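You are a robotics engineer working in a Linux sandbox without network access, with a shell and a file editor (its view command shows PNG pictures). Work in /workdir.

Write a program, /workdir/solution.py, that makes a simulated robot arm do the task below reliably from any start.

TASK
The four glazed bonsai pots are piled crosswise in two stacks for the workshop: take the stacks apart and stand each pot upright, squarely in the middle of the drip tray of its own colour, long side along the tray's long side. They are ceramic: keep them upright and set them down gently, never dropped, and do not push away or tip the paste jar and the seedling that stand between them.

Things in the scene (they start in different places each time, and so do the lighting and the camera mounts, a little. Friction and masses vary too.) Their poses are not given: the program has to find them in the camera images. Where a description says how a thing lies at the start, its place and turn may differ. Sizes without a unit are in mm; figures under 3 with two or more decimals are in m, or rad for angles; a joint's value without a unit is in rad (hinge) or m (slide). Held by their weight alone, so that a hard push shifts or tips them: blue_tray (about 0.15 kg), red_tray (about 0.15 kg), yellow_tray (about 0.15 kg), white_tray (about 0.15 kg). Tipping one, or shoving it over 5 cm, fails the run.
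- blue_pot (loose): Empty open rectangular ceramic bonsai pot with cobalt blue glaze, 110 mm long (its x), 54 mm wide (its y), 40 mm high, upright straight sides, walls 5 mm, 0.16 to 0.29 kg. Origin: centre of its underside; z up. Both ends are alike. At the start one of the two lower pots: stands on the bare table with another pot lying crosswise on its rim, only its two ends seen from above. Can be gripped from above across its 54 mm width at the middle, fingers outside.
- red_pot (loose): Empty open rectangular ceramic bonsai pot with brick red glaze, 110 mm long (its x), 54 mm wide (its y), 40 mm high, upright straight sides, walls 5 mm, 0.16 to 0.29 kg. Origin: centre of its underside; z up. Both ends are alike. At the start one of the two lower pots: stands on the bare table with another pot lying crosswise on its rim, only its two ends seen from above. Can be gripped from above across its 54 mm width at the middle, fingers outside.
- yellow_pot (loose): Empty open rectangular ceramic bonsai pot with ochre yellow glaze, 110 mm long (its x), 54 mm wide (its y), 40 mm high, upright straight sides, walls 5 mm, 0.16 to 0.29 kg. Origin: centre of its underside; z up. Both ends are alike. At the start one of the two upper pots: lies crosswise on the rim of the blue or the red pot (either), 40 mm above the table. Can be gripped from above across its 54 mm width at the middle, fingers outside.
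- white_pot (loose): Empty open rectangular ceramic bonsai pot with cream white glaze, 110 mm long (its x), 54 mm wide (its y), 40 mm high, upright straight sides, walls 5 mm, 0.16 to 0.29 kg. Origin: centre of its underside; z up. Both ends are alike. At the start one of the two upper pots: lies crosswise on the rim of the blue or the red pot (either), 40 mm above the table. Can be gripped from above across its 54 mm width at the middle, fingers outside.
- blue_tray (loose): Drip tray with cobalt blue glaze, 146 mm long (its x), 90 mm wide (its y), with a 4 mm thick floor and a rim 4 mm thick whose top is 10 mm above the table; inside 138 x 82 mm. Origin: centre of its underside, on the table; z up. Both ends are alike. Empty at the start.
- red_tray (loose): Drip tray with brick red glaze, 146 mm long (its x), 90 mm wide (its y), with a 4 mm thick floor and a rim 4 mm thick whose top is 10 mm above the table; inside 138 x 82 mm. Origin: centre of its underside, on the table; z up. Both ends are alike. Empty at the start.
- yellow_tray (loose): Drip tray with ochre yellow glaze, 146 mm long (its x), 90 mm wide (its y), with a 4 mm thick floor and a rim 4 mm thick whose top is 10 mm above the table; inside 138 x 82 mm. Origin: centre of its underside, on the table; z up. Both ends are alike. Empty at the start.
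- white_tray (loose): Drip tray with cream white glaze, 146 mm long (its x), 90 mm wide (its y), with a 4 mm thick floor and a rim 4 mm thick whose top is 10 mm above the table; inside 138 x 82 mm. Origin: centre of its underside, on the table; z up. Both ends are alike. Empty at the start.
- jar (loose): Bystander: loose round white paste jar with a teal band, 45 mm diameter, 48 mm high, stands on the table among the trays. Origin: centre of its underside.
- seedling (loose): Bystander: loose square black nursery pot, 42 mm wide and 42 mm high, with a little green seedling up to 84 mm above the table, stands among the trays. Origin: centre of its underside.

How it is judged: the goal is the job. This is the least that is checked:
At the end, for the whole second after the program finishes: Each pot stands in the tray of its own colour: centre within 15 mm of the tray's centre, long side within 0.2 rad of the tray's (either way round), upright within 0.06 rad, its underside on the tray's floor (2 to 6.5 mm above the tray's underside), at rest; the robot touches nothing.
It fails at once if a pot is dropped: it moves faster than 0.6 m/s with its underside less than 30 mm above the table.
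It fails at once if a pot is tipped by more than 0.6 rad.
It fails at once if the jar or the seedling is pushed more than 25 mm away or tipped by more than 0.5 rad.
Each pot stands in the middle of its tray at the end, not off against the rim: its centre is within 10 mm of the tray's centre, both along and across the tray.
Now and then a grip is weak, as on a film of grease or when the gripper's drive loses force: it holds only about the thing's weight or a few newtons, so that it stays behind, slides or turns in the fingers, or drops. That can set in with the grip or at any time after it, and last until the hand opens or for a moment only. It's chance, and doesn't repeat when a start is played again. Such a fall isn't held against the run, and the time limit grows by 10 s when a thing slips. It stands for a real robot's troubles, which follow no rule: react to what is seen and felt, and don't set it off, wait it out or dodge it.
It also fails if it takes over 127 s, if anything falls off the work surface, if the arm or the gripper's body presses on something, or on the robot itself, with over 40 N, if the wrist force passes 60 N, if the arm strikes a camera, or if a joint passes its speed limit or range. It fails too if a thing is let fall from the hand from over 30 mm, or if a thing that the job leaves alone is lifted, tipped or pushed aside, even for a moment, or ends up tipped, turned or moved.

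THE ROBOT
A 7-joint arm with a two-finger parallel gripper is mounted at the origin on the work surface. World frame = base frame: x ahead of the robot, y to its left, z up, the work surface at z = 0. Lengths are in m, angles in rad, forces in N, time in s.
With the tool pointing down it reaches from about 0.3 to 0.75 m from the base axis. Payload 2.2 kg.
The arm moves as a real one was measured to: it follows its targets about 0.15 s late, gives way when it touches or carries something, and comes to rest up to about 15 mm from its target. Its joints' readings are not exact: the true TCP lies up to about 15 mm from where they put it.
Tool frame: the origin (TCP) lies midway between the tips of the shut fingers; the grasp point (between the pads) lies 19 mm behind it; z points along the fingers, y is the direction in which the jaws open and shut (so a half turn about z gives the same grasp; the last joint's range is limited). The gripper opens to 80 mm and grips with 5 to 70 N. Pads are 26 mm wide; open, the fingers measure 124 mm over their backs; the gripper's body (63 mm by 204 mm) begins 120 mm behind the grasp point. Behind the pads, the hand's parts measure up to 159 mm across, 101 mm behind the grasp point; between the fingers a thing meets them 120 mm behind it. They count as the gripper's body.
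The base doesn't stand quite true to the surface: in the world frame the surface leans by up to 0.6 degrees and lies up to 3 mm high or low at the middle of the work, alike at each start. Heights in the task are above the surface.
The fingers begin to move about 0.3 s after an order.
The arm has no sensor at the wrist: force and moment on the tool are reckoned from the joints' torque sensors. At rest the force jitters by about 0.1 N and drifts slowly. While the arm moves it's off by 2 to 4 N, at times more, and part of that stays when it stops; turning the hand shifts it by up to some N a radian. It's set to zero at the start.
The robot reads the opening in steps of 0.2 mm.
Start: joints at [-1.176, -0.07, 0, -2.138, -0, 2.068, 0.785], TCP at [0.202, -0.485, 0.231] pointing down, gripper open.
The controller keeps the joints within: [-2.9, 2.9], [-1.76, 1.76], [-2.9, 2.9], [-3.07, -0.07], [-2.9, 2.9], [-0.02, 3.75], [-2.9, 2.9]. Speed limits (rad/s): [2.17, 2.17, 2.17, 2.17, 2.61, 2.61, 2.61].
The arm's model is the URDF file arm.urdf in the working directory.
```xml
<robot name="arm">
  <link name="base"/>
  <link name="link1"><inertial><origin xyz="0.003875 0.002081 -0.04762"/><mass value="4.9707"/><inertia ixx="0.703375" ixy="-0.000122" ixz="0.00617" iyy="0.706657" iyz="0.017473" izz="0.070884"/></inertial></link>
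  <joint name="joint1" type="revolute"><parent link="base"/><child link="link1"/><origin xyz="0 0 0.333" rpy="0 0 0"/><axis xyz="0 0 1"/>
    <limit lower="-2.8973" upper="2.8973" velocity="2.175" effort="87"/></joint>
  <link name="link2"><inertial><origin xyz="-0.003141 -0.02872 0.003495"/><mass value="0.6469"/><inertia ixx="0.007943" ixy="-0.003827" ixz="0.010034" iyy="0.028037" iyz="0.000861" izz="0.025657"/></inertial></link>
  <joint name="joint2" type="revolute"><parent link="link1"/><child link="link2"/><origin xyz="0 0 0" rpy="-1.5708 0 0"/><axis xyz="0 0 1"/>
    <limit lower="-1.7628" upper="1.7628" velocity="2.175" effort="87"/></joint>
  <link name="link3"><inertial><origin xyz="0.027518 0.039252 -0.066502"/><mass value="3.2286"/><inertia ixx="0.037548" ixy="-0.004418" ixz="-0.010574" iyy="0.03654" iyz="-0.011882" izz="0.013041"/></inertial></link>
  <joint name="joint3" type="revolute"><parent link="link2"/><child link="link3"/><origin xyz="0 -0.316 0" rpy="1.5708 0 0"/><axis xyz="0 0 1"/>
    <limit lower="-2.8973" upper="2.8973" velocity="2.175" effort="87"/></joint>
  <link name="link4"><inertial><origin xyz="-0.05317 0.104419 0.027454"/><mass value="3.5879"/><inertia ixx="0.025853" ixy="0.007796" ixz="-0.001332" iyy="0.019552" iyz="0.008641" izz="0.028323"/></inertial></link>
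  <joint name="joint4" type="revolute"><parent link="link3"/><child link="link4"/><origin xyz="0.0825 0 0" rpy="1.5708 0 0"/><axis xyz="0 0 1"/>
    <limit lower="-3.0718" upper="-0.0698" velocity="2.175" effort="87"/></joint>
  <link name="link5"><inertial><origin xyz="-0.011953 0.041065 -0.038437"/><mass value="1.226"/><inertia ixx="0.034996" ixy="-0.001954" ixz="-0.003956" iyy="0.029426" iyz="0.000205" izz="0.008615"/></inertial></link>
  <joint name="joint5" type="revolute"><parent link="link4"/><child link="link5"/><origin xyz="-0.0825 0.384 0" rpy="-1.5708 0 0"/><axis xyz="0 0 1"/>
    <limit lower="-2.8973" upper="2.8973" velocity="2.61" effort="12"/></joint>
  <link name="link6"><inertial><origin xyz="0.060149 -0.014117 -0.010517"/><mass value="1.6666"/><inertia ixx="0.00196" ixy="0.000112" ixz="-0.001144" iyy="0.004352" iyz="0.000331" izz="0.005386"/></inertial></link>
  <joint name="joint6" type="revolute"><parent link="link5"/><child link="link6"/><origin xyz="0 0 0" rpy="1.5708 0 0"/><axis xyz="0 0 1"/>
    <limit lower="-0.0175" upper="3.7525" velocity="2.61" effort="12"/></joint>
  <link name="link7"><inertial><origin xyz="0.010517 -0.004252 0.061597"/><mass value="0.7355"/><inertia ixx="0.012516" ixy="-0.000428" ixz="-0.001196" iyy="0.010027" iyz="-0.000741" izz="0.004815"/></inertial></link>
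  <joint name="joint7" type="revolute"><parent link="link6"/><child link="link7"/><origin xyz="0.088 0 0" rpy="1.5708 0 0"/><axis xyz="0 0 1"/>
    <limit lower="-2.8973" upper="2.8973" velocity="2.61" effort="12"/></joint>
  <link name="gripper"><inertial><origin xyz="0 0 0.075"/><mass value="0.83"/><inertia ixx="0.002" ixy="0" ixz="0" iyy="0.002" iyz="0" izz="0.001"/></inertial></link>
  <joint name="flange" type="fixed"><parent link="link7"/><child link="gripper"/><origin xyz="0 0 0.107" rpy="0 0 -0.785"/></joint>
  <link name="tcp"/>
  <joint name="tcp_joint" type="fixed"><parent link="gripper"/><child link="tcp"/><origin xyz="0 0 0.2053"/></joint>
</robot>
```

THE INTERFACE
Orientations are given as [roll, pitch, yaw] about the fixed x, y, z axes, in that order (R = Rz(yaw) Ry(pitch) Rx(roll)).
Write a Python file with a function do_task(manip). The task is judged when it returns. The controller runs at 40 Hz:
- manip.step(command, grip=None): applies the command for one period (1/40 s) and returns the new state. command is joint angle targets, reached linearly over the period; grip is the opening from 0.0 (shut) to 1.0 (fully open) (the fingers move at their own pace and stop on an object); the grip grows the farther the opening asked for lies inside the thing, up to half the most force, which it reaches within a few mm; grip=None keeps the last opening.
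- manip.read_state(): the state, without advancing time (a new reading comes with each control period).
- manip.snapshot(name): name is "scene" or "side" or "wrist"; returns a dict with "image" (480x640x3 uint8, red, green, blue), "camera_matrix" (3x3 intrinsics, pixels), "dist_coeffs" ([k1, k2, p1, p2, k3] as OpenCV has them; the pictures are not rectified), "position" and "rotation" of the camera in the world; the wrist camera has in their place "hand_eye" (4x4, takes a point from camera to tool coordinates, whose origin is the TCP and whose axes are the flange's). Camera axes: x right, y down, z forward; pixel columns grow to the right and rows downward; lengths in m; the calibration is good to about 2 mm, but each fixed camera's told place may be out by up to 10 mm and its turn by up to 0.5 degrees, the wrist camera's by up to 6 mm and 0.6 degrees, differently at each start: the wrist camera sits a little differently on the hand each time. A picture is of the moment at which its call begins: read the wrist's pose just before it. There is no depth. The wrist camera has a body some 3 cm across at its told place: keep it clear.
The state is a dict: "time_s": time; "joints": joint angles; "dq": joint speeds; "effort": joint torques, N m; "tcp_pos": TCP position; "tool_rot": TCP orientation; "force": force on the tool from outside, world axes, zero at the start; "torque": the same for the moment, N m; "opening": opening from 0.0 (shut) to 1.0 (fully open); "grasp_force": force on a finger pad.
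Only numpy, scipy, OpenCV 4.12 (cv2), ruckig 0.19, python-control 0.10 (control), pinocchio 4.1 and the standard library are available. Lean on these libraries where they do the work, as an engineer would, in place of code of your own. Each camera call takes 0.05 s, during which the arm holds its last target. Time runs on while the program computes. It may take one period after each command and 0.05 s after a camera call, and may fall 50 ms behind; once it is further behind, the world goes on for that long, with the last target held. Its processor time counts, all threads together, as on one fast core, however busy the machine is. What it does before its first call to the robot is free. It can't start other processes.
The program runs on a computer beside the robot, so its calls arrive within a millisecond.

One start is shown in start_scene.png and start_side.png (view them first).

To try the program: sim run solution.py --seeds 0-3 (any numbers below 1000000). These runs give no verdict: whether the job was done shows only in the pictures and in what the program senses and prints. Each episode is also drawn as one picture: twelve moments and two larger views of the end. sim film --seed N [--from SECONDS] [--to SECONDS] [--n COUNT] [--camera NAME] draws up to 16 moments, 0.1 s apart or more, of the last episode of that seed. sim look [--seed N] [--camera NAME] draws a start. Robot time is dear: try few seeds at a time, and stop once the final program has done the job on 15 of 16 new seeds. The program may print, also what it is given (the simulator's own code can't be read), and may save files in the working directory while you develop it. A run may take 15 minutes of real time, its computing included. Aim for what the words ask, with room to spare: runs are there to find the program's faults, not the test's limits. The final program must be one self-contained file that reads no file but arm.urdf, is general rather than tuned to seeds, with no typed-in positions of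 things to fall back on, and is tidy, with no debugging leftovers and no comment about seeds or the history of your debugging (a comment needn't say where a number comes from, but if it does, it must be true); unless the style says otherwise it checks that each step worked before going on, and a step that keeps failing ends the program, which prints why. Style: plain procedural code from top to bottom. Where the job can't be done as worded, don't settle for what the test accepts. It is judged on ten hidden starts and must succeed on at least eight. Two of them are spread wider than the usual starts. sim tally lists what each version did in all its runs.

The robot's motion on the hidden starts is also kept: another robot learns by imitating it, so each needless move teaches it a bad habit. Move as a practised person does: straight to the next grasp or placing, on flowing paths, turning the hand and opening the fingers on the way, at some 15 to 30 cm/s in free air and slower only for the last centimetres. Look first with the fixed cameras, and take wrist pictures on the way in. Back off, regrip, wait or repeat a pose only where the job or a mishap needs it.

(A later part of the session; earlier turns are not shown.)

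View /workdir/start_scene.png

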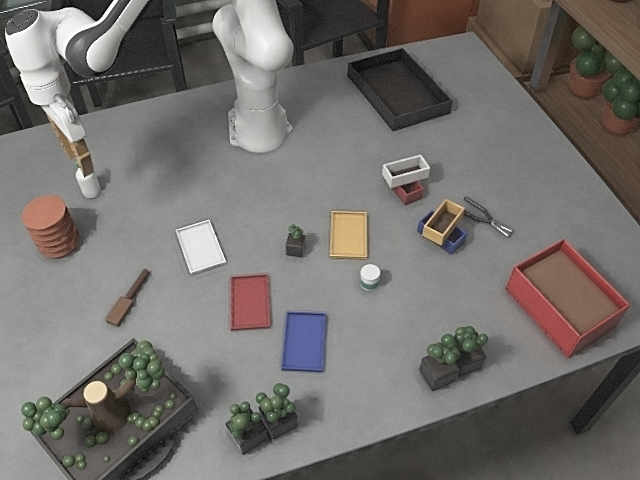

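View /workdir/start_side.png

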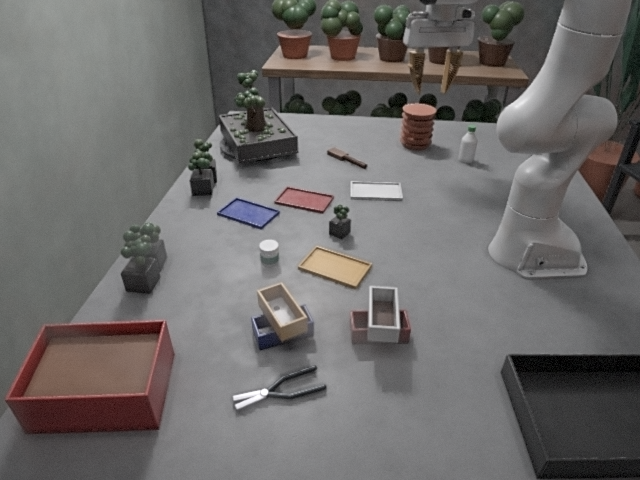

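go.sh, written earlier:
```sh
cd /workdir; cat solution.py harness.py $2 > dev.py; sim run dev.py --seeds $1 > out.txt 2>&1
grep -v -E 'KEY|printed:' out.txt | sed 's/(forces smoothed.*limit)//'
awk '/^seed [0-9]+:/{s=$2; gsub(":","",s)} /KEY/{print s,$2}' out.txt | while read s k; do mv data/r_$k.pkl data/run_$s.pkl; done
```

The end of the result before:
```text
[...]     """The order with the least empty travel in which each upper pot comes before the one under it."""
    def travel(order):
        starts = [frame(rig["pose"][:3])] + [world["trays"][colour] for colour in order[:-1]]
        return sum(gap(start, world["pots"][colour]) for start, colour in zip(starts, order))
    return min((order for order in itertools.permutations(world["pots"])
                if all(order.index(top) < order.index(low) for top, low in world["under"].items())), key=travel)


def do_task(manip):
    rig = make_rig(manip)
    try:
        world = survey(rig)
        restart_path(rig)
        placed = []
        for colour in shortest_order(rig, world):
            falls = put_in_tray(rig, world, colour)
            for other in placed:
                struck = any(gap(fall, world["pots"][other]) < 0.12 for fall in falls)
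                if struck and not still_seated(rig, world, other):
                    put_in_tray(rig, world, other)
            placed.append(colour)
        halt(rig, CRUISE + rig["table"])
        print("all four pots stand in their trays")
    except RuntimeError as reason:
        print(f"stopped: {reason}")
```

```bash
cd /workdir && sed -n 420,605p solution.py; cat go.sh; cat ana.py; cat inj.py; ls
```

```bash
cd /workdir && sim film --seed 212 --from 4.8 --to 8.0 --n 16 --camera side
```

```text
    if support >= GOOD_FIT and shift(T) > tolerance:
        rig["held"] = np.linalg.inv(tool) @ T


# ---------------------------------------------------------------- driving the arm
# A hand pose is (x, y, z, tilt about x, tilt about y, yaw), the fingers pointing down when the tilts are zero.

def tool_frame(pose):
    T = frame(pose[:3], pose[5]) @ DOWN
    T[:3, :3] = pin.exp3(np.array([pose[3], pose[4], 0.0])) @ T[:3, :3]
    return T


def hand_pose(tool, yaw_near):
    yaw = yaw_near + (yaw_of(tool) - yaw_near + np.pi) % (2 * np.pi) - np.pi
    return np.array([*tool[:3, 3], tool[1, 2], -tool[0, 2], yaw])


def bend(pose, sign):
    """Pushes points near the base outward (sign 1) or undoes that (sign -1), so that straight paths go round it."""
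    r = np.hypot(pose[0], pose[1])
    scale = max(r ** 6 + sign * KEEP_OUT ** 6, 1e-6) ** (1 / 6) / r
    return np.array([pose[0] * scale, pose[1] * scale, *pose[2:]])


def solve_joints(pose, q):
    """Inverse kinematics from a nearby solution, with the third joint left where it is."""
    target, q, used = tool_frame(pose), q.copy(), [0, 1, 3, 4, 5, 6]
    for _ in range(3):
        pin.framesForwardKinematics(MODEL, DATA, q)
        now = DATA.oMf[TCP]
        error = np.r_[target[:3, 3] - now.translation, pin.log3(target[:3, :3] @ now.rotation.T)]
        J = pin.computeFrameJacobian(MODEL, DATA, q, TCP, pin.LOCAL_WORLD_ALIGNED)[:, used]
        q[used] += J.T @ np.linalg.solve(J @ J.T + 1e-4 * np.eye(6), error)
    return np.clip(q, MODEL.lowerPositionLimit + 0.08, MODEL.upperPositionLimit - 0.08)


def make_rig(manip):
    state = manip.read_state()
    rig = {
        "manip": manip,
        "pose": hand_pose(rpy_frame(state["tcp_pos"], state["tool_rot"]), state["tool_rot"][2]),
        "q": np.array(state["joints"]),
        "trim": np.zeros(7),    # integrated joint error
        "pace": 1.0,            # below 1 while a joint is near its speed limit
        "on_track": True,
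        "grip": OPEN,
        "held": None,           # the gripped pot's pose in the tool frame
        "loads": [0.0] * 12,    # the latest vertical forces
        "looked": -1.0,         # time of the latest wrist picture
        "table": 0.0,           # the surface's height as the joints' readings have it
    }
    restart_path(rig)
    return rig


def measured_pose(rig):
    return hand_pose(rpy_frame(rig["state"]["tcp_pos"], rig["state"]["tool_rot"]), rig["pose"][5])


def restart_path(rig):
    """Lets the planned path start again, at rest, from where the hand is."""
    rig["state"] = rig["manip"].read_state()
    rig["pose"] = measured_pose(rig)
    rig["path"] = np.array([bend(rig["pose"], -1), np.zeros(6), np.zeros(6)])
    rig["q"], rig["dq"] = solve_joints(rig["pose"], rig["q"]), np.zeros(7)
    rig["moves"], rig["trail"] = {}, [(rig["state"]["time_s"], rig["q"])]


def advance(rig, axes, target, speeds, accels, period):
    """Moves some of the path's coordinates on along a jerk-limited move to the target. Returns the time left.

    A speed of TOUCH_SPEED means creeping downward at that speed, whatever the target.
    """
    wish, trajectory, time = rig["moves"].get(axes, (None, None, 0.0))
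    if wish != (*target[axes,], speeds[-1]):
        wish, trajectory, time = (*target[axes,], speeds[-1]), Trajectory(len(axes)), 0.0
        move = InputParameter(len(axes))
        now = rig["path"][:, axes].round(7).tolist()
        move.current_position, move.current_velocity, move.current_acceleration = now
        move.target_position = target[axes,].round(7).tolist()
        move.max_velocity, move.max_acceleration = speeds, accels
        if speeds == [TOUCH_SPEED]:
            move.control_interface, move.target_velocity = ControlInterface.Velocity, [-TOUCH_SPEED]
        move.max_jerk = [accel * JERK / ACCEL for accel in accels]
        move.synchronization = Synchronization.Phase
        try:
            Ruckig(len(axes)).calculate(move, trajectory)
        except RuckigError:
            move.synchronization = Synchronization.No
            Ruckig(len(axes)).calculate(move, trajectory)
    time += period
    rig["path"][:, axes] = trajectory.at_time(time)
    rig["moves"][axes] = wish, trajectory, time
    return max(trajectory.duration - time, 0.0)


def steer(rig, goal, rise_speed=RISE_SPEED, picture_next=False):
    """One control period toward the goal. Returns the time left for the level and for the vertical part of the move.

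    A picture freezes the target for two periods, so before one the target is set further ahead.
    """
    last_time = rig["state"]["time_s"]
    state = rig["manip"].read_state()
    period = DT + min(state["time_s"] - last_time, 0.1)
    target = bend(goal, -1)
    way = np.abs(target[:2] - rig["path"][0, :2]) + 0.005
    share = np.maximum(way / np.linalg.norm(way), 0.3)
    level_time = advance(rig, (0, 1, 3, 4, 5), target, [*SPEED * share, 0.5, 0.5, TURN_SPEED],
                         [ACCEL, ACCEL, 2.0, 2.0, 4.0], period * rig["pace"])
    vertical_time = advance(rig, (2,), target, [rise_speed], [ACCEL], period * rig["pace"])
    rig["pose"] = bend(rig["path"][0], 1)

    q = solve_joints(rig["pose"], rig["q"])
    dq = (q - rig["q"]) / period
    ddq = (dq - rig["dq"]) / period
    rig["q"], rig["dq"] = q, dq
    headroom = 0.7 / max(np.abs(dq / MODEL.velocityLimit).max(), 0.1)
    rig["pace"] = np.clip(rig["pace"] * np.sqrt(headroom), 0.3, min(rig["pace"] + 0.03, 1.0))
    rig["trail"] = rig["trail"][-7:] + [(state["time_s"] + DT, q)]
    times, joints = zip(*rig["trail"])
    due = [np.interp(state["time_s"] - DELAY, times, joint) for joint in np.transpose(joints)]
    error = np.array(due) - state["joints"]
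    rig["trim"] = np.clip(rig["trim"] + 2.0 * np.clip(error, -0.02, 0.02) * period, -0.05, 0.05)

    J = pin.computeFrameJacobian(MODEL, DATA, q, FLANGE, pin.LOCAL_WORLD_ALIGNED)
    rig["on_track"] = np.linalg.norm(pin.computeFrameJacobian(MODEL, DATA, q, TCP, pin.LOCAL)[:2] @ error) < 0.006
    torque = ((JOINT_DAMPING + J.T @ FLANGE_DAMPING @ J) @ dq + 0.8 * FRICTION * np.tanh(dq / 0.015)
              + pin.rnea(MODEL, DATA, q, dq, ddq) - pin.computeGeneralizedGravity(MODEL, DATA, q))
    lead = np.linalg.solve(JOINT_STIFFNESS + J.T @ FLANGE_STIFFNESS @ J, torque)
    if picture_next:
        lead += dq * 1.2 * DT
    send(rig, q + lead + rig["trim"])
    return level_time, vertical_time


def send(rig, command):
    command = np.clip(command, MODEL.lowerPositionLimit + 0.03, MODEL.upperPositionLimit - 0.03)
    rig["state"] = rig["manip"].step(command, rig["grip"] / STROKE)
    rig["loads"] = rig["loads"][1:] + [rig["state"]["force"][2]]


def rest_until(rig, done, seconds):
    """Holds the arm slackly where it is until done() or the time is up. Returns done()."""
    command = rig["state"]["joints"] + rig["trim"]
    for _ in range(round(seconds / DT)):
        if done():
            break
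        send(rig, command)
    restart_path(rig)
    return done()


def with_height(pose, z):
    return np.array([*pose[:2], z, *pose[3:]])


def braking_distance(rig):
    """How far the hand sinks while it slows to TOUCH_SPEED."""
    speed = max(-rig["path"][1, 2], TOUCH_SPEED)
    return (speed + TOUCH_SPEED) / 2 * ((speed - TOUCH_SPEED) / ACCEL + ACCEL / JERK)


def move_to(rig, goal):
    while max(steer(rig, goal)) > DT:
        pass


def halt(rig, z=None):
    """Brings the hand to rest a little ahead on its way, at height z if that is given."""
    goal = bend(rig["path"][0] + 0.25 * rig["path"][1], 1)
    move_to(rig, goal if z is None else with_height(goal, z))


def rise_for_picture(rig, goal, z):
    """Moves toward the goal until the hand passes height z, and leaves it under way.

    Returns False at once if the grip on a held pot weakens.
    """
    passed = False
    while not passed:
        passed = rig["pose"][2] - DELAY * rig["path"][1, 2] >= z
        steer(rig, goal, picture_next=passed)
        if rig["held"] is not None and not grip_firm(rig):
            return False
    return True
cd /workdir; cat solution.py harness.py $2 > dev.py; sim run dev.py --seeds $1 > out.txt 2>&1
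grep -v -E 'KEY|printed:' out.txt | sed 's/(forces smoothed.*limit)//'
awk '/^seed [0-9]+:/{s=$2; gsub(":","",s)} /KEY/{print s,$2}' out.txt | while read s k; do mv data/r_$k.pkl data/run_$s.pkl; done
import sys,pickle,numpy as np,cv2
from solution import *
np.set_printoptions(precision=1,suppress=True,linewidth=200)
def load(s):
    L=pickle.load(open(f'data/run_{s}.pkl','rb'))
    for n,st,sh in L['shots']: sh['image']=cv2.imdecode(sh['image'],1)
    return L
class Replay:
    def __init__(s,L,i): s.x=L['shots'][i]
    def read_state(s): return s.x[1]
    def snapshot(s,n): return s.x[2]
def wview(L,i,c='white'): return wrist_view({'manip':Replay(L,i)},c)
def draw(im,v,T,shape,col,k=1):
    p,_,_=edge_points(v,T,shape,0.004)
    for q in project(v,apply(T,p)): cv2.circle(im,tuple(np.round((q+.5)*k-.5).astype(int)),1 if k>1 else 0,col,-1)
def show(L,ids,fn='pics/b.png',k=2,crop=(40,340,170,490),cols=3):
    ims=[]
    for i in ids:
        v,_=wview(L,i); im=cv2.resize(v['image'].astype(np.uint8)[:,:,::-1],None,fx=k,fy=k,interpolation=cv2.INTER_CUBIC); last={}
        for e in L['ev']:
            if e[0].startswith('fit') and e[2]==i: last[e[4]]=e[5][1]
        if True in last: draw(im,v,last[True],POT,(0,255,0),k)
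        if False in last: draw(im,behind(v,last[True],4),last[False],TRAY,(255,255,0),k)
        im=im[crop[0]*k:crop[1]*k,crop[2]*k:crop[3]*k].copy(); cv2.putText(im,str(i),(5,25),0,.8,(0,0,255),2); ims.append(im)
    ims+=[ims[0]*0]*(-len(ims)%cols)
    cv2.imwrite(fn,np.vstack([np.hstack(ims[i:i+cols]) for i in range(0,len(ims),cols)]))
def events(L):
    for e in L['ev']:
        if e[0].startswith('fit'):
            su,T=e[5]; st=L['shots'][e[2]][1]
            if e[0]=='fit_wide': print('      (wide, from',e[3][:3,3]*1e3,')'); continue
            H=np.linalg.inv(rpy_frame(st['tcp_pos'],st['tool_rot']))@T
            if e[6]: print(f"   {e[1]:.2f} #{e[2]} held {su:.2f}",H[:3,3]*1e3,np.degrees([H[2,1],H[2,0]]))
            else: print(f"   {e[1]:.2f} #{e[2]} {'pot ' if e[4] else 'tray'} {su:.2f}",T[:3,3]*1e3,f'{half_turn_wrap(yaw_of(T)):.3f} tcp',st['tcp_pos']*1e3)
        else: print(e[0],round(e[1],2),e[2])
def plot(L,t0,t1,fn='pics/a.png'):
    import matplotlib; matplotlib.use('Agg'); import matplotlib.pyplot as P
    S=[x for x in L['steps'] if t0<=x[2]['time_s']<=t1]; t=np.array([x[2]['time_s'] for x in S]); p=np.array([x[2]['tcp_pos'] for x in S]); r=np.array([x[3] for x in S])
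    f,a=P.subplots(5,1,figsize=(18,13),sharex=True)
    a[0].plot(t,p[:,2]);a[0].plot(t,r[:,2]); a[0].plot(t,[x[2]['opening']*.08 for x in S])
    v=np.gradient(p,t,axis=0); a[1].plot(t,np.linalg.norm(v,axis=1),t,np.linalg.norm(v[:,:2],axis=1))
    a[2].plot(t,(p-np.array([np.interp(t-DELAY,t,c) for c in r.T[:3]]).T)*1e3); a[3].plot(t,[x[2]['force'] for x in S]); a[3].plot(t,[x[2]['grasp_force']/5 for x in S],'k')
    a[4].plot(t,[x[0]-x[2]['joints'] for x in S])
    for n,st,_ in L['shots']:
        if t0<=st['time_s']<=t1:a[1].axvline(st['time_s'],c='k',lw=.4)
    for x in a:x.grid()
    P.tight_layout();P.savefig(fn,dpi=90)
if __name__=='__main__':
    L=load(sys.argv[1]); events(L)

# inject weak grips: (kind, nth pick, delay, width)
_step=_M.step; _rs=_M.read_state; _I={'on':False,'done':set(),'t':0}
def _s(s,c,g=None):
    now=s.m.read_state(); picks=[e for e in _L['ev'] if e[0]=='pick']; order=list(dict.fromkeys(e[2][0] for e in picks)); fake=False
    for kind,nth,delay,width in PLANS:
        if len(order)!=nth or nth in _I['done']: continue
        ev=[e for e in _L['ev'] if e[0]==('touch_down' if kind=='late' else 'place') and e[1]>picks[-1][1]]
        start=g<0.7 if kind in('weak','grease') else bool(ev) and now['time_s']>ev[0][1]+delay
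        if start and not _I['on']: _I['on']=True; _I['t']=now['time_s']; print('inject',kind,round(now['time_s'],1))
        if _I['on']:
            age=now['time_s']-_I['t']
            if g>0.8 or (kind=='grease' and age>delay) or (kind in('late','carry') and age>0.1): _I['on']=False; _I['done'].add(nth)
            else: g=width/80
            fake=kind=='grease'
    st=_step(s,c,g); _I['fake']=fake
    if fake and st['opening']*80<55: st=dict(st,grasp_force=35.)
    return st
_M.step=_s
def _r(s):
    st=_rs(s)
    return dict(st,grasp_force=35.) if _I.get('fake') and st['opening']*80<55 else st
_M.read_state=_r
ana.py
arm.urdf
by.py
data
dev.py
extra.py
fin.py
go.sh
grab.py
harness.py
ident.py
inj.py
off.py
off2.py
out.txt
pics
plant.py
rect.py
solution.py
start_scene.png
start_side.png
t0.py
t1.py
t2.py
t3.py
t4.py
t5.py
t6.py
t7.py
tune.py
v1.py
vis.py
wd.py
```

```text
picture: /workdir/pics/part_1_212.png
```

View /workdir/pics/part_1_212.png

```bash
cd /workdir && sim film --seed 212 --from 5.4 --to 8.4 --n 16 --camera wrist; sed -n 395,422p solution.py
```

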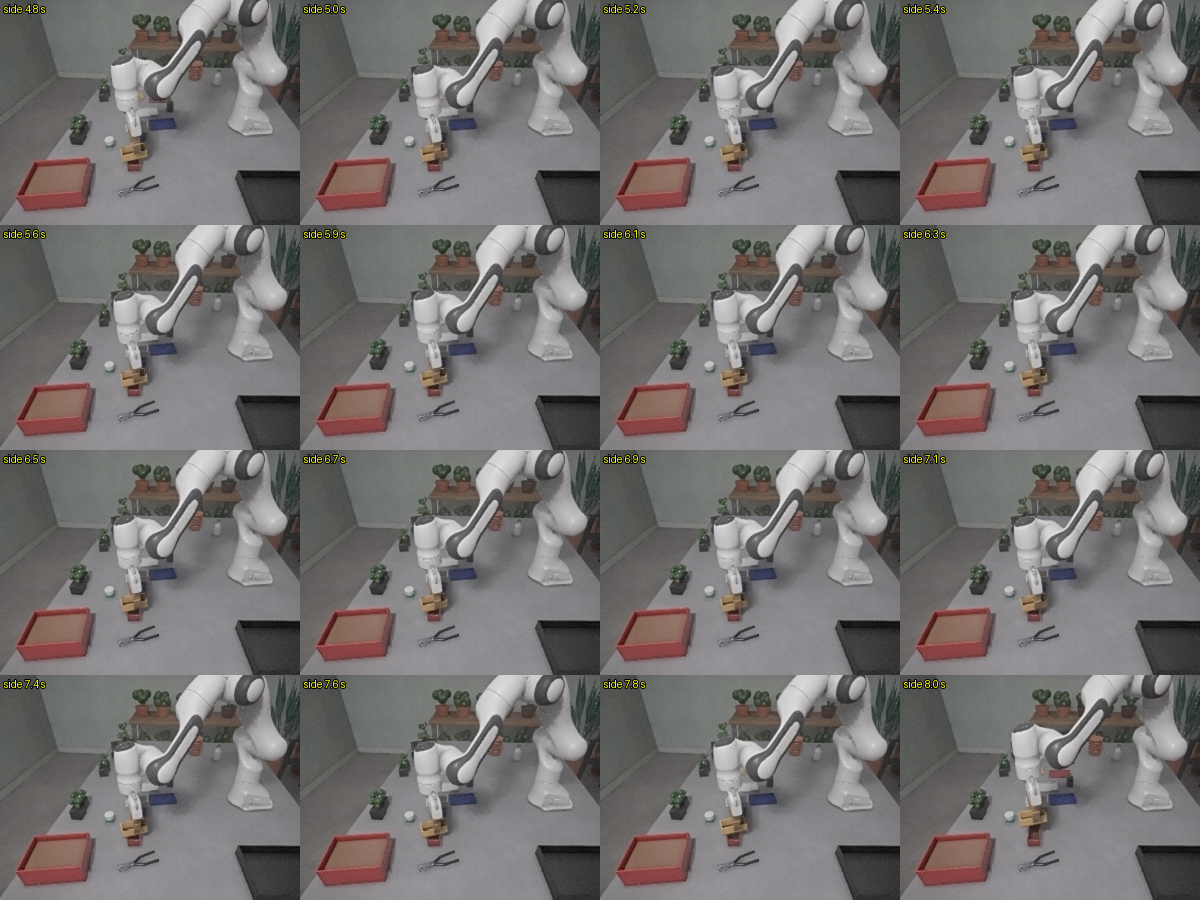

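```text
picture: /workdir/pics/part_2_212.png
    pairs = max((list(zip(LOWER, tops)) for tops in itertools.permutations(UPPER)),
                key=lambda option: sum(under[pair][0] for pair in option))
    pots.update({low: under[low, top] for low, top in pairs})
    for kind, found in (("pot", pots), ("tray", trays)):
        for colour, (score, _) in found.items():
            if score < 0.3:
                raise RuntimeError(f"the scene camera does not show the {colour} {kind}")
    return {"pots": {colour: T for colour, (_, T) in pots.items()},
            "trays": {colour: T for colour, (_, T) in trays.items()},
            "under": {top: low for low, top in pairs}, "untouched": set(pots)}


def measure_held(rig, view, tool, tolerance):
    """Updates where the pot sits in the fingers if it is seen to have slid or swung by more than the tolerance."""
    def shift(T):
        ends = np.array([[-POT[0], 0, POT[2]], [POT[0], 0, POT[2]]])
        return np.abs(apply(T, ends) - apply(expected, ends)).max()

    expected = tool @ rig["held"]
    support, T = fit_near(view, expected, POT, SWINGING)
    if support < GOOD_FIT or shift(T) > 0.006:
        starts = [frame((0, 0, -drop)) @ leaned(expected, 0, pitch)
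                  for drop in (0.008, 0.022) for pitch in (-0.4, -0.2, 0, 0.2, 0.4)]
        _, T = best([(support, T)] + [fit_near(view, start, POT, SWINGING) for start in starts])
        support, T = fit_near(view, T, POT, SWINGING)
    if support >= GOOD_FIT and shift(T) > tolerance:
        rig["held"] = np.linalg.inv(tool) @ T
```

View /workdir/pics/part_2_212.png

```bash
cd /workdir && sim film --seed 212 --from 5.3 --to 6.8 --n 16 --camera wrist; sim film --seed 212 --from 10.6 --to 12.4 --n 16 --camera wrist; python ana.py 204 | head -150; cat harness.py
```

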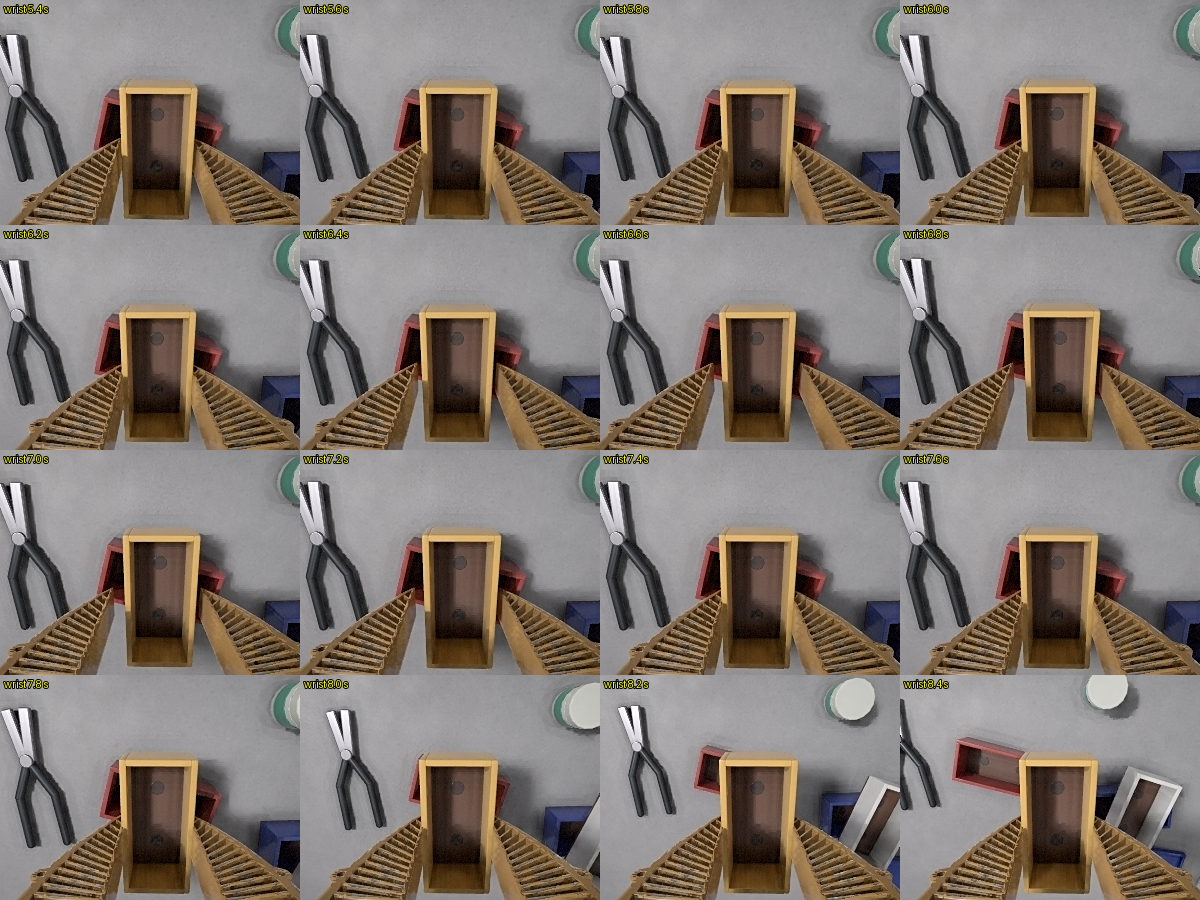

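```text
picture: /workdir/pics/part_3_212.png
picture: /workdir/pics/part_4_212.png
make_rig 0 []
survey 0 []
pick 0 ['white']
   2.12 #1 pot  0.90 [ 582.7 -254.1   34.7] -0.847 tcp [ 447.5 -335.9  160.1]
      (wide, from [ 587.8 -250.2   40. ] )
   2.42 #2 pot  0.81 [ 584.6 -256.2   36.1] -0.852 tcp [ 516.7 -297.5  142.2]
      (wide, from [ 582.7 -254.1   34.7] )
   2.72 #3 pot  0.94 [ 585.8 -258.6   37.2] -0.855 tcp [ 578.2 -265.6  128.2]
   2.92 #4 pot  0.96 [ 586.2 -258.3   37.1] -0.856 tcp [ 584.2 -255.3  111.1]
   3.37 #4 pot  1.00 [ 588.9 -258.4   -2.8] 0.290 tcp [ 584.2 -255.3  111.1]
   3.37 #4 pot  1.00 [ 588.9 -258.4   -2.8] 0.290 tcp [ 584.2 -255.3  111.1]
   3.37 #4 pot  0.79 [ 588.8 -258.8   -1.9] 0.295 tcp [ 584.2 -255.3  111.1]
   3.37 #4 pot  0.50 [ 590.7 -264.8    5.7] 0.396 tcp [ 584.2 -255.3  111.1]
   3.37 #4 pot  0.26 [ 601.4 -266.   -10.1] 0.694 tcp [ 584.2 -255.3  111.1]
   3.37 #4 pot  0.19 [ 572.2 -248.    -9.1] 1.093 tcp [ 584.2 -255.3  111.1]
   3.37 #4 pot  0.08 [ 567.1 -270.6    2.6] 1.188 tcp [ 584.2 -255.3  111.1]
lift 3.72 ['white']
   4.09 #5 held 0.83 [-2.5 -1.3 14.4] [ 0.  -0.6]
open_hand 4.09 []
find_again 4.62 ['white']
   4.62 #6 pot  0.85 [ 585.5 -257.3   36.9] -0.853 tcp [ 586.5 -260.6   52.2]
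pick 4.62 ['white']
   4.69 #7 pot  0.83 [ 585.5 -257.5   37.2] -0.853 tcp [ 586.5 -260.6   52.2]
      (wide, from [ 585.5 -257.3   36.9] )
   4.99 #8 pot  0.86 [ 585.6 -257.6   37.3] -0.853 tcp [ 586.7 -258.1   51.4]
      (wide, from [ 585.5 -257.5   37.2] )
lift 5.64 ['white']
   6.02 #9 held 0.82 [ 0.2 -1.3 12. ] [ 0.  -0.9]
place 6.02 ['white']
   7.49 #10 held 0.69 [-0.4 -1.3 12. ] [ 0.  -0.2]
   7.49 #10 tray 0.85 [500.9 205.1  -4.8] -0.189 tcp [533.6  51.9 141.6]
      (wide, from [506.7 209.8   0. ] )
   7.79 #11 held 0.68 [-0.5 -1.3 12.3] [ 0.  -0.1]
   7.79 #11 tray 0.91 [503.6 214.6 -24.4] -0.190 tcp [519.2 130.7 142.4]
      (wide, from [500.9 205.1  -4.8] )
   8.09 #12 held 0.65 [ 0.  -1.4 11.8] [ 0.  -0.5]
   8.09 #12 tray 0.96 [507.5 207.4  -0.3] -0.197 tcp [508.4 200.8 140.8]
   8.39 #13 held 0.69 [-0.  -1.3 12.2] [ 0.  -0.5]
   8.39 #13 tray 0.93 [506.9 208.8  -0.9] -0.193 tcp [505.3 209.1  93.6]
touch_down 8.47 []
   8.69 #14 held 0.71 [-0.2 -1.2 12.5] [ 0.  -0.3]
   8.69 #14 tray 0.91 [505.8 210.1  -1.4] -0.195 tcp [507.8 206.6  40.7]
open_hand 9.34 []
withdraw 9.82 ['white']
   10.27 #15 pot  0.76 [507.  209.8   2.6] -0.197 tcp [509.1 210.3  49. ]
   10.27 #15 tray 0.85 [506.  210.   -1.4] -0.196 tcp [509.1 210.3  49. ]
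pick 10.27 ['yellow']
   10.87 #16 pot  0.89 [505.7 -11.6  34.8] -1.359 tcp [502.3 137.1 128.6]
      (wide, from [500.2  -8.6  40. ] )
   11.17 #17 pot  0.94 [504.8 -11.5  37.8] -1.361 tcp [503.   59.9 129.3]
      (wide, from [505.7 -11.6  34.8] )
   11.47 #18 pot  1.02 [502.5 -12.2  36.9] -1.360 tcp [503.9  -5.1 127.7]
   12.07 #18 pot  0.12 [481.7 -12.6   2.7] -0.547 tcp [503.9  -5.1 127.7]
   12.07 #18 pot  0.27 [516.   14.8 -18.3] -0.127 tcp [503.9  -5.1 127.7]
   12.07 #18 pot  0.45 [504.6  -6.3   5.6] 0.336 tcp [503.9  -5.1 127.7]
   12.07 #18 pot  0.73 [507.5  -9.5   1. ] 0.494 tcp [503.9  -5.1 127.7]
   12.07 #18 pot  0.93 [508.4  -9.3  -3. ] 0.527 tcp [503.9  -5.1 127.7]
   12.07 #18 pot  0.92 [508.4  -9.4  -2.8] 0.528 tcp [503.9  -5.1 127.7]
   12.07 #18 pot  0.83 [508.3  -9.9  -1.6] 0.528 tcp [503.9  -5.1 127.7]
lift 12.42 ['yellow']
   12.79 #19 held 0.92 [-1.5 -1.2 11. ] [-0.   0.4]
place 12.79 ['yellow']
   13.92 #20 held 0.80 [-1.4 -1.4 10.6] [0.  0.5]
   13.92 #20 tray 0.00 [336.5 340.3   0. ] -0.360 tcp [407.9 192.5 140.6]
      (wide, from [336.5 340.3   0. ] )
   14.22 #21 held 0.82 [-1.5 -1.3 10.8] [-0.   0.6]
   14.22 #21 tray 0.96 [332.6 343.5  -6.3] -0.314 tcp [372.  265.2 141.6]
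      (wide, from [336.5 340.3   0. ] )
   14.52 #22 held 0.68 [-0.9 -1.4  9.9] [-0.   0.1]
   14.52 #22 tray 1.06 [334.7 344.   -0.5] -0.320 tcp [343.2 331.5 138.3]
      (wide, from [332.6 343.5  -6.3] )
   14.82 #23 held 0.67 [-0.9 -1.3 10.1] [-0.   0.1]
   14.82 #23 tray 1.06 [333.4 345.4  -1.5] -0.318 tcp [336.4 341.6  91.9]
touch_down 14.89 []
   15.12 #24 held 0.63 [-0.7 -1.4  9.7] [-0.  0.]
   15.12 #24 tray 1.06 [332.2 346.3  -2.3] -0.320 tcp [337.  343.   39.1]
open_hand 15.79 []
withdraw 16.27 ['yellow']
   16.72 #25 pot  0.73 [335.4 346.3   1.7] -0.323 tcp [336.7 347.8  47.1]
   16.72 #25 tray 1.02 [332.4 346.2  -2.3] -0.319 tcp [336.7 347.8  47.1]
pick 16.72 ['red']
   17.87 #26 pot  0.81 [511.6  -7.   -1.8] 0.521 tcp [436.6 137.2 130.5]
      (wide, from [508.4  -9.3  -3. ] )
   18.17 #27 pot  0.88 [508.   -9.5  -1.2] 0.517 tcp [470.9  65.8 129.7]
      (wide, from [511.6  -7.   -1.8] )
   18.47 #28 pot  0.89 [504.6 -12.   -2.8] 0.519 tcp [500.3   1.2 126. ]
   18.77 #29 pot  0.85 [503.9 -11.2  -3.2] 0.521 tcp [506.5 -10.7  79.7]
lift 19.64 ['red']
   20.02 #30 held 0.78 [-0.3 -1.3 12. ] [-0.   0.3]
place 20.02 ['red']
   20.67 #31 held 0.80 [-0.1 -1.3 11.9] [-0.   0.2]
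   20.67 #31 tray 0.85 [709.   82.5  -1. ] -0.145 tcp [563.9  17.5 144.7]
      (wide, from [712.5  82.5   0. ] )
   20.97 #32 held 0.71 [ 0.  -1.3 11.9] [-0. -0.]
   20.97 #32 tray 0.90 [711.3  79.7   1. ] -0.147 tcp [638.9  46.2 139.2]
      (wide, from [709.   82.5  -1. ] )
   21.27 #33 held 0.71 [ 0.5 -1.4 11.4] [-0.  -0.5]
   21.27 #33 tray 0.96 [711.8  77.2   2.3] -0.148 tcp [702.4  70.3 139.8]
   21.57 #34 held 0.70 [ 0.4 -1.3 11.5] [-0.  -0.4]
   21.57 #34 tray 0.99 [711.7  78.4   2.2] -0.145 tcp [708.1  77.   92.3]
touch_down 21.64 []
   21.84 #35 held 0.71 [ 0.8 -1.3 10.6] [-0.  -0.7]
   21.84 #35 tray 0.99 [711.1  79.7   2.2] -0.143 tcp [708.5  75.8  45.7]
open_hand 22.67 []
withdraw 23.14 ['red']
   23.59 #36 pot  0.65 [712.5  78.3   6.2] -0.150 tcp [715.2  78.3  50.4]
   23.59 #36 tray 0.94 [711.1  79.7   2.2] -0.149 tcp [715.2  78.3  50.4]
pick 23.59 ['blue']
   24.64 #37 pot  0.96 [ 592.2 -265.3   -4.2] 0.293 tcp [ 642.1 -110.5  129.2]
      (wide, from [ 588.9 -258.4   -2.8] )
   24.94 #38 pot  0.89 [ 589.6 -262.3   -2. ] 0.284 tcp [ 619.  -187.4  129.7]
      (wide, from [ 592.2 -265.3   -4.2] )
   25.24 #39 pot  0.95 [ 586.6 -261.9   -2.6] 0.290 tcp [ 604.5 -255.3  130.1]
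   25.54 #40 pot  0.93 [ 586.4 -260.8   -2.4] 0.292 tcp [ 586.4 -262.   107.7]
   25.74 #41 pot  0.91 [ 586.7 -259.5   -2.3] 0.294 tcp [ 585.2 -261.1   70.5]
lift 26.54 ['blue']
   26.92 #42 held 0.84 [ 0.1 -1.4 12.5] [-0.   0.6]
place 26.92 ['blue']
   27.19 #43 held 0.87 [ 0.  -1.4 12.6] [-0.   0.6]
   27.19 #43 tray 0.83 [ 548.3 -387.8   -0.3] -0.188 tcp [ 588.8 -261.    87.8]
      (wide, from [ 550.9 -373.2    0. ] )
   27.49 #44 held 0.84 [ 0.1 -1.3 12.7] [-0.   0.6]
   27.49 #44 tray 0.88 [ 545.8 -387.6    0.7] -0.190 tcp [ 573.  -302.3  140.1]
      (wide, from [ 548.3 -387.8   -0.3] )
   27.79 #45 held 0.85 [ 0.7 -1.2 12. ] [-0. -0.]
   27.79 #45 tray 0.96 [ 542.1 -387.1   -1.7] -0.189 tcp [ 554.6 -374.8  140. ]
   28.09 #46 held 0.84 [ 1.3 -1.4 11.3] [-0.  -0.6]
   28.09 #46 tray 0.96 [ 542.3 -385.5   -2.3] -0.188 tcp [ 539.9 -385.8   98.7]
touch_down 28.17 []
   28.42 #47 held 0.79 [ 1.3 -1.3 11.3] [-0.  -0.6]
   28.42 #47 tray 1.01 [ 543.  -383.8   -2.9] -0.185 tcp [ 541.9 -385.7   40.8]
open_hand 29.09 []
withdraw 29.57 ['blue']
   30.02 #48 pot  0.81 [ 543.9 -385.2    1.1] -0.187 tcp [ 546.2 -387.2   48.7]
   30.02 #48 tray 0.96 [ 542.8 -384.2   -2.9] -0.185 tcp [ 546.2 -387.2   48.7]

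# ---- development recorder
import pickle as _pk, hashlib as _hl, time as _tm
_real=do_task; _L={'steps':[],'shots':[],'ev':[]}; _R={}
class _M:
    def __init__(s,m): s.m=m
    def read_state(s): return s.m.read_state()
    def step(s,c,g=None):
        st=s.m.step(c,g); _L['steps'].append((np.array(c),g,st,_R['rig']['pose'].copy())); return st
    def snapshot(s,n):
        st=s.m.read_state(); sh=s.m.snapshot(n); _L['shots'].append((n,st,sh)); return sh
def _wrap(name):
    f=globals()[name]
    def g(*a,**k):
        t=_L['steps'][-1][2]['time_s'] if _L['steps'] else 0
        if name.startswith('fit_'):
            r=f(*a,**k); _L['ev'].append((name,t,len(_L['shots'])-1,a[1].copy(),a[2]==POT,r,len(a)>3 and a[3]==SWINGING,cv2.imencode('.png',a[0]['hidden'])[1] if 0 else None)); return r
        _L['ev'].append((name,t,[x for x in a if isinstance(x,str)])); r=f(*a,**k)
        if name=='make_rig': _R['rig']=r
        if name=='survey': _L['survey']=_pk.loads(_pk.dumps((r['pots'],r['trays'],r['under'])))
        return r
    globals()[name]=g
for _n in ('make_rig','survey','pick','lift','place','touch_down','withdraw','find_again','open_hand','fit_near','fit_wide'): _wrap(_n)
def do_task(m):
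    try:
        _L['side0']=m.snapshot('side'); _real(_M(m))
        _L['end']={n:m.snapshot(n) for n in ('scene','side')}
    finally:
        k=_hl.md5(np.round(_L['shots'][0][2]['position'],5).tobytes()).hexdigest()[:6]
        for _n,_s,_h in _L['shots']: _h['image']=cv2.imencode('.jpg',_h['image'],[1,98,cv2.IMWRITE_JPEG_SAMPLING_FACTOR,cv2.IMWRITE_JPEG_SAMPLING_FACTOR_444])[1]
        print('KE'+'Y',k); _pk.dump(_L,open(f'/workdir/data/r_{k}.pkl','wb'))
```

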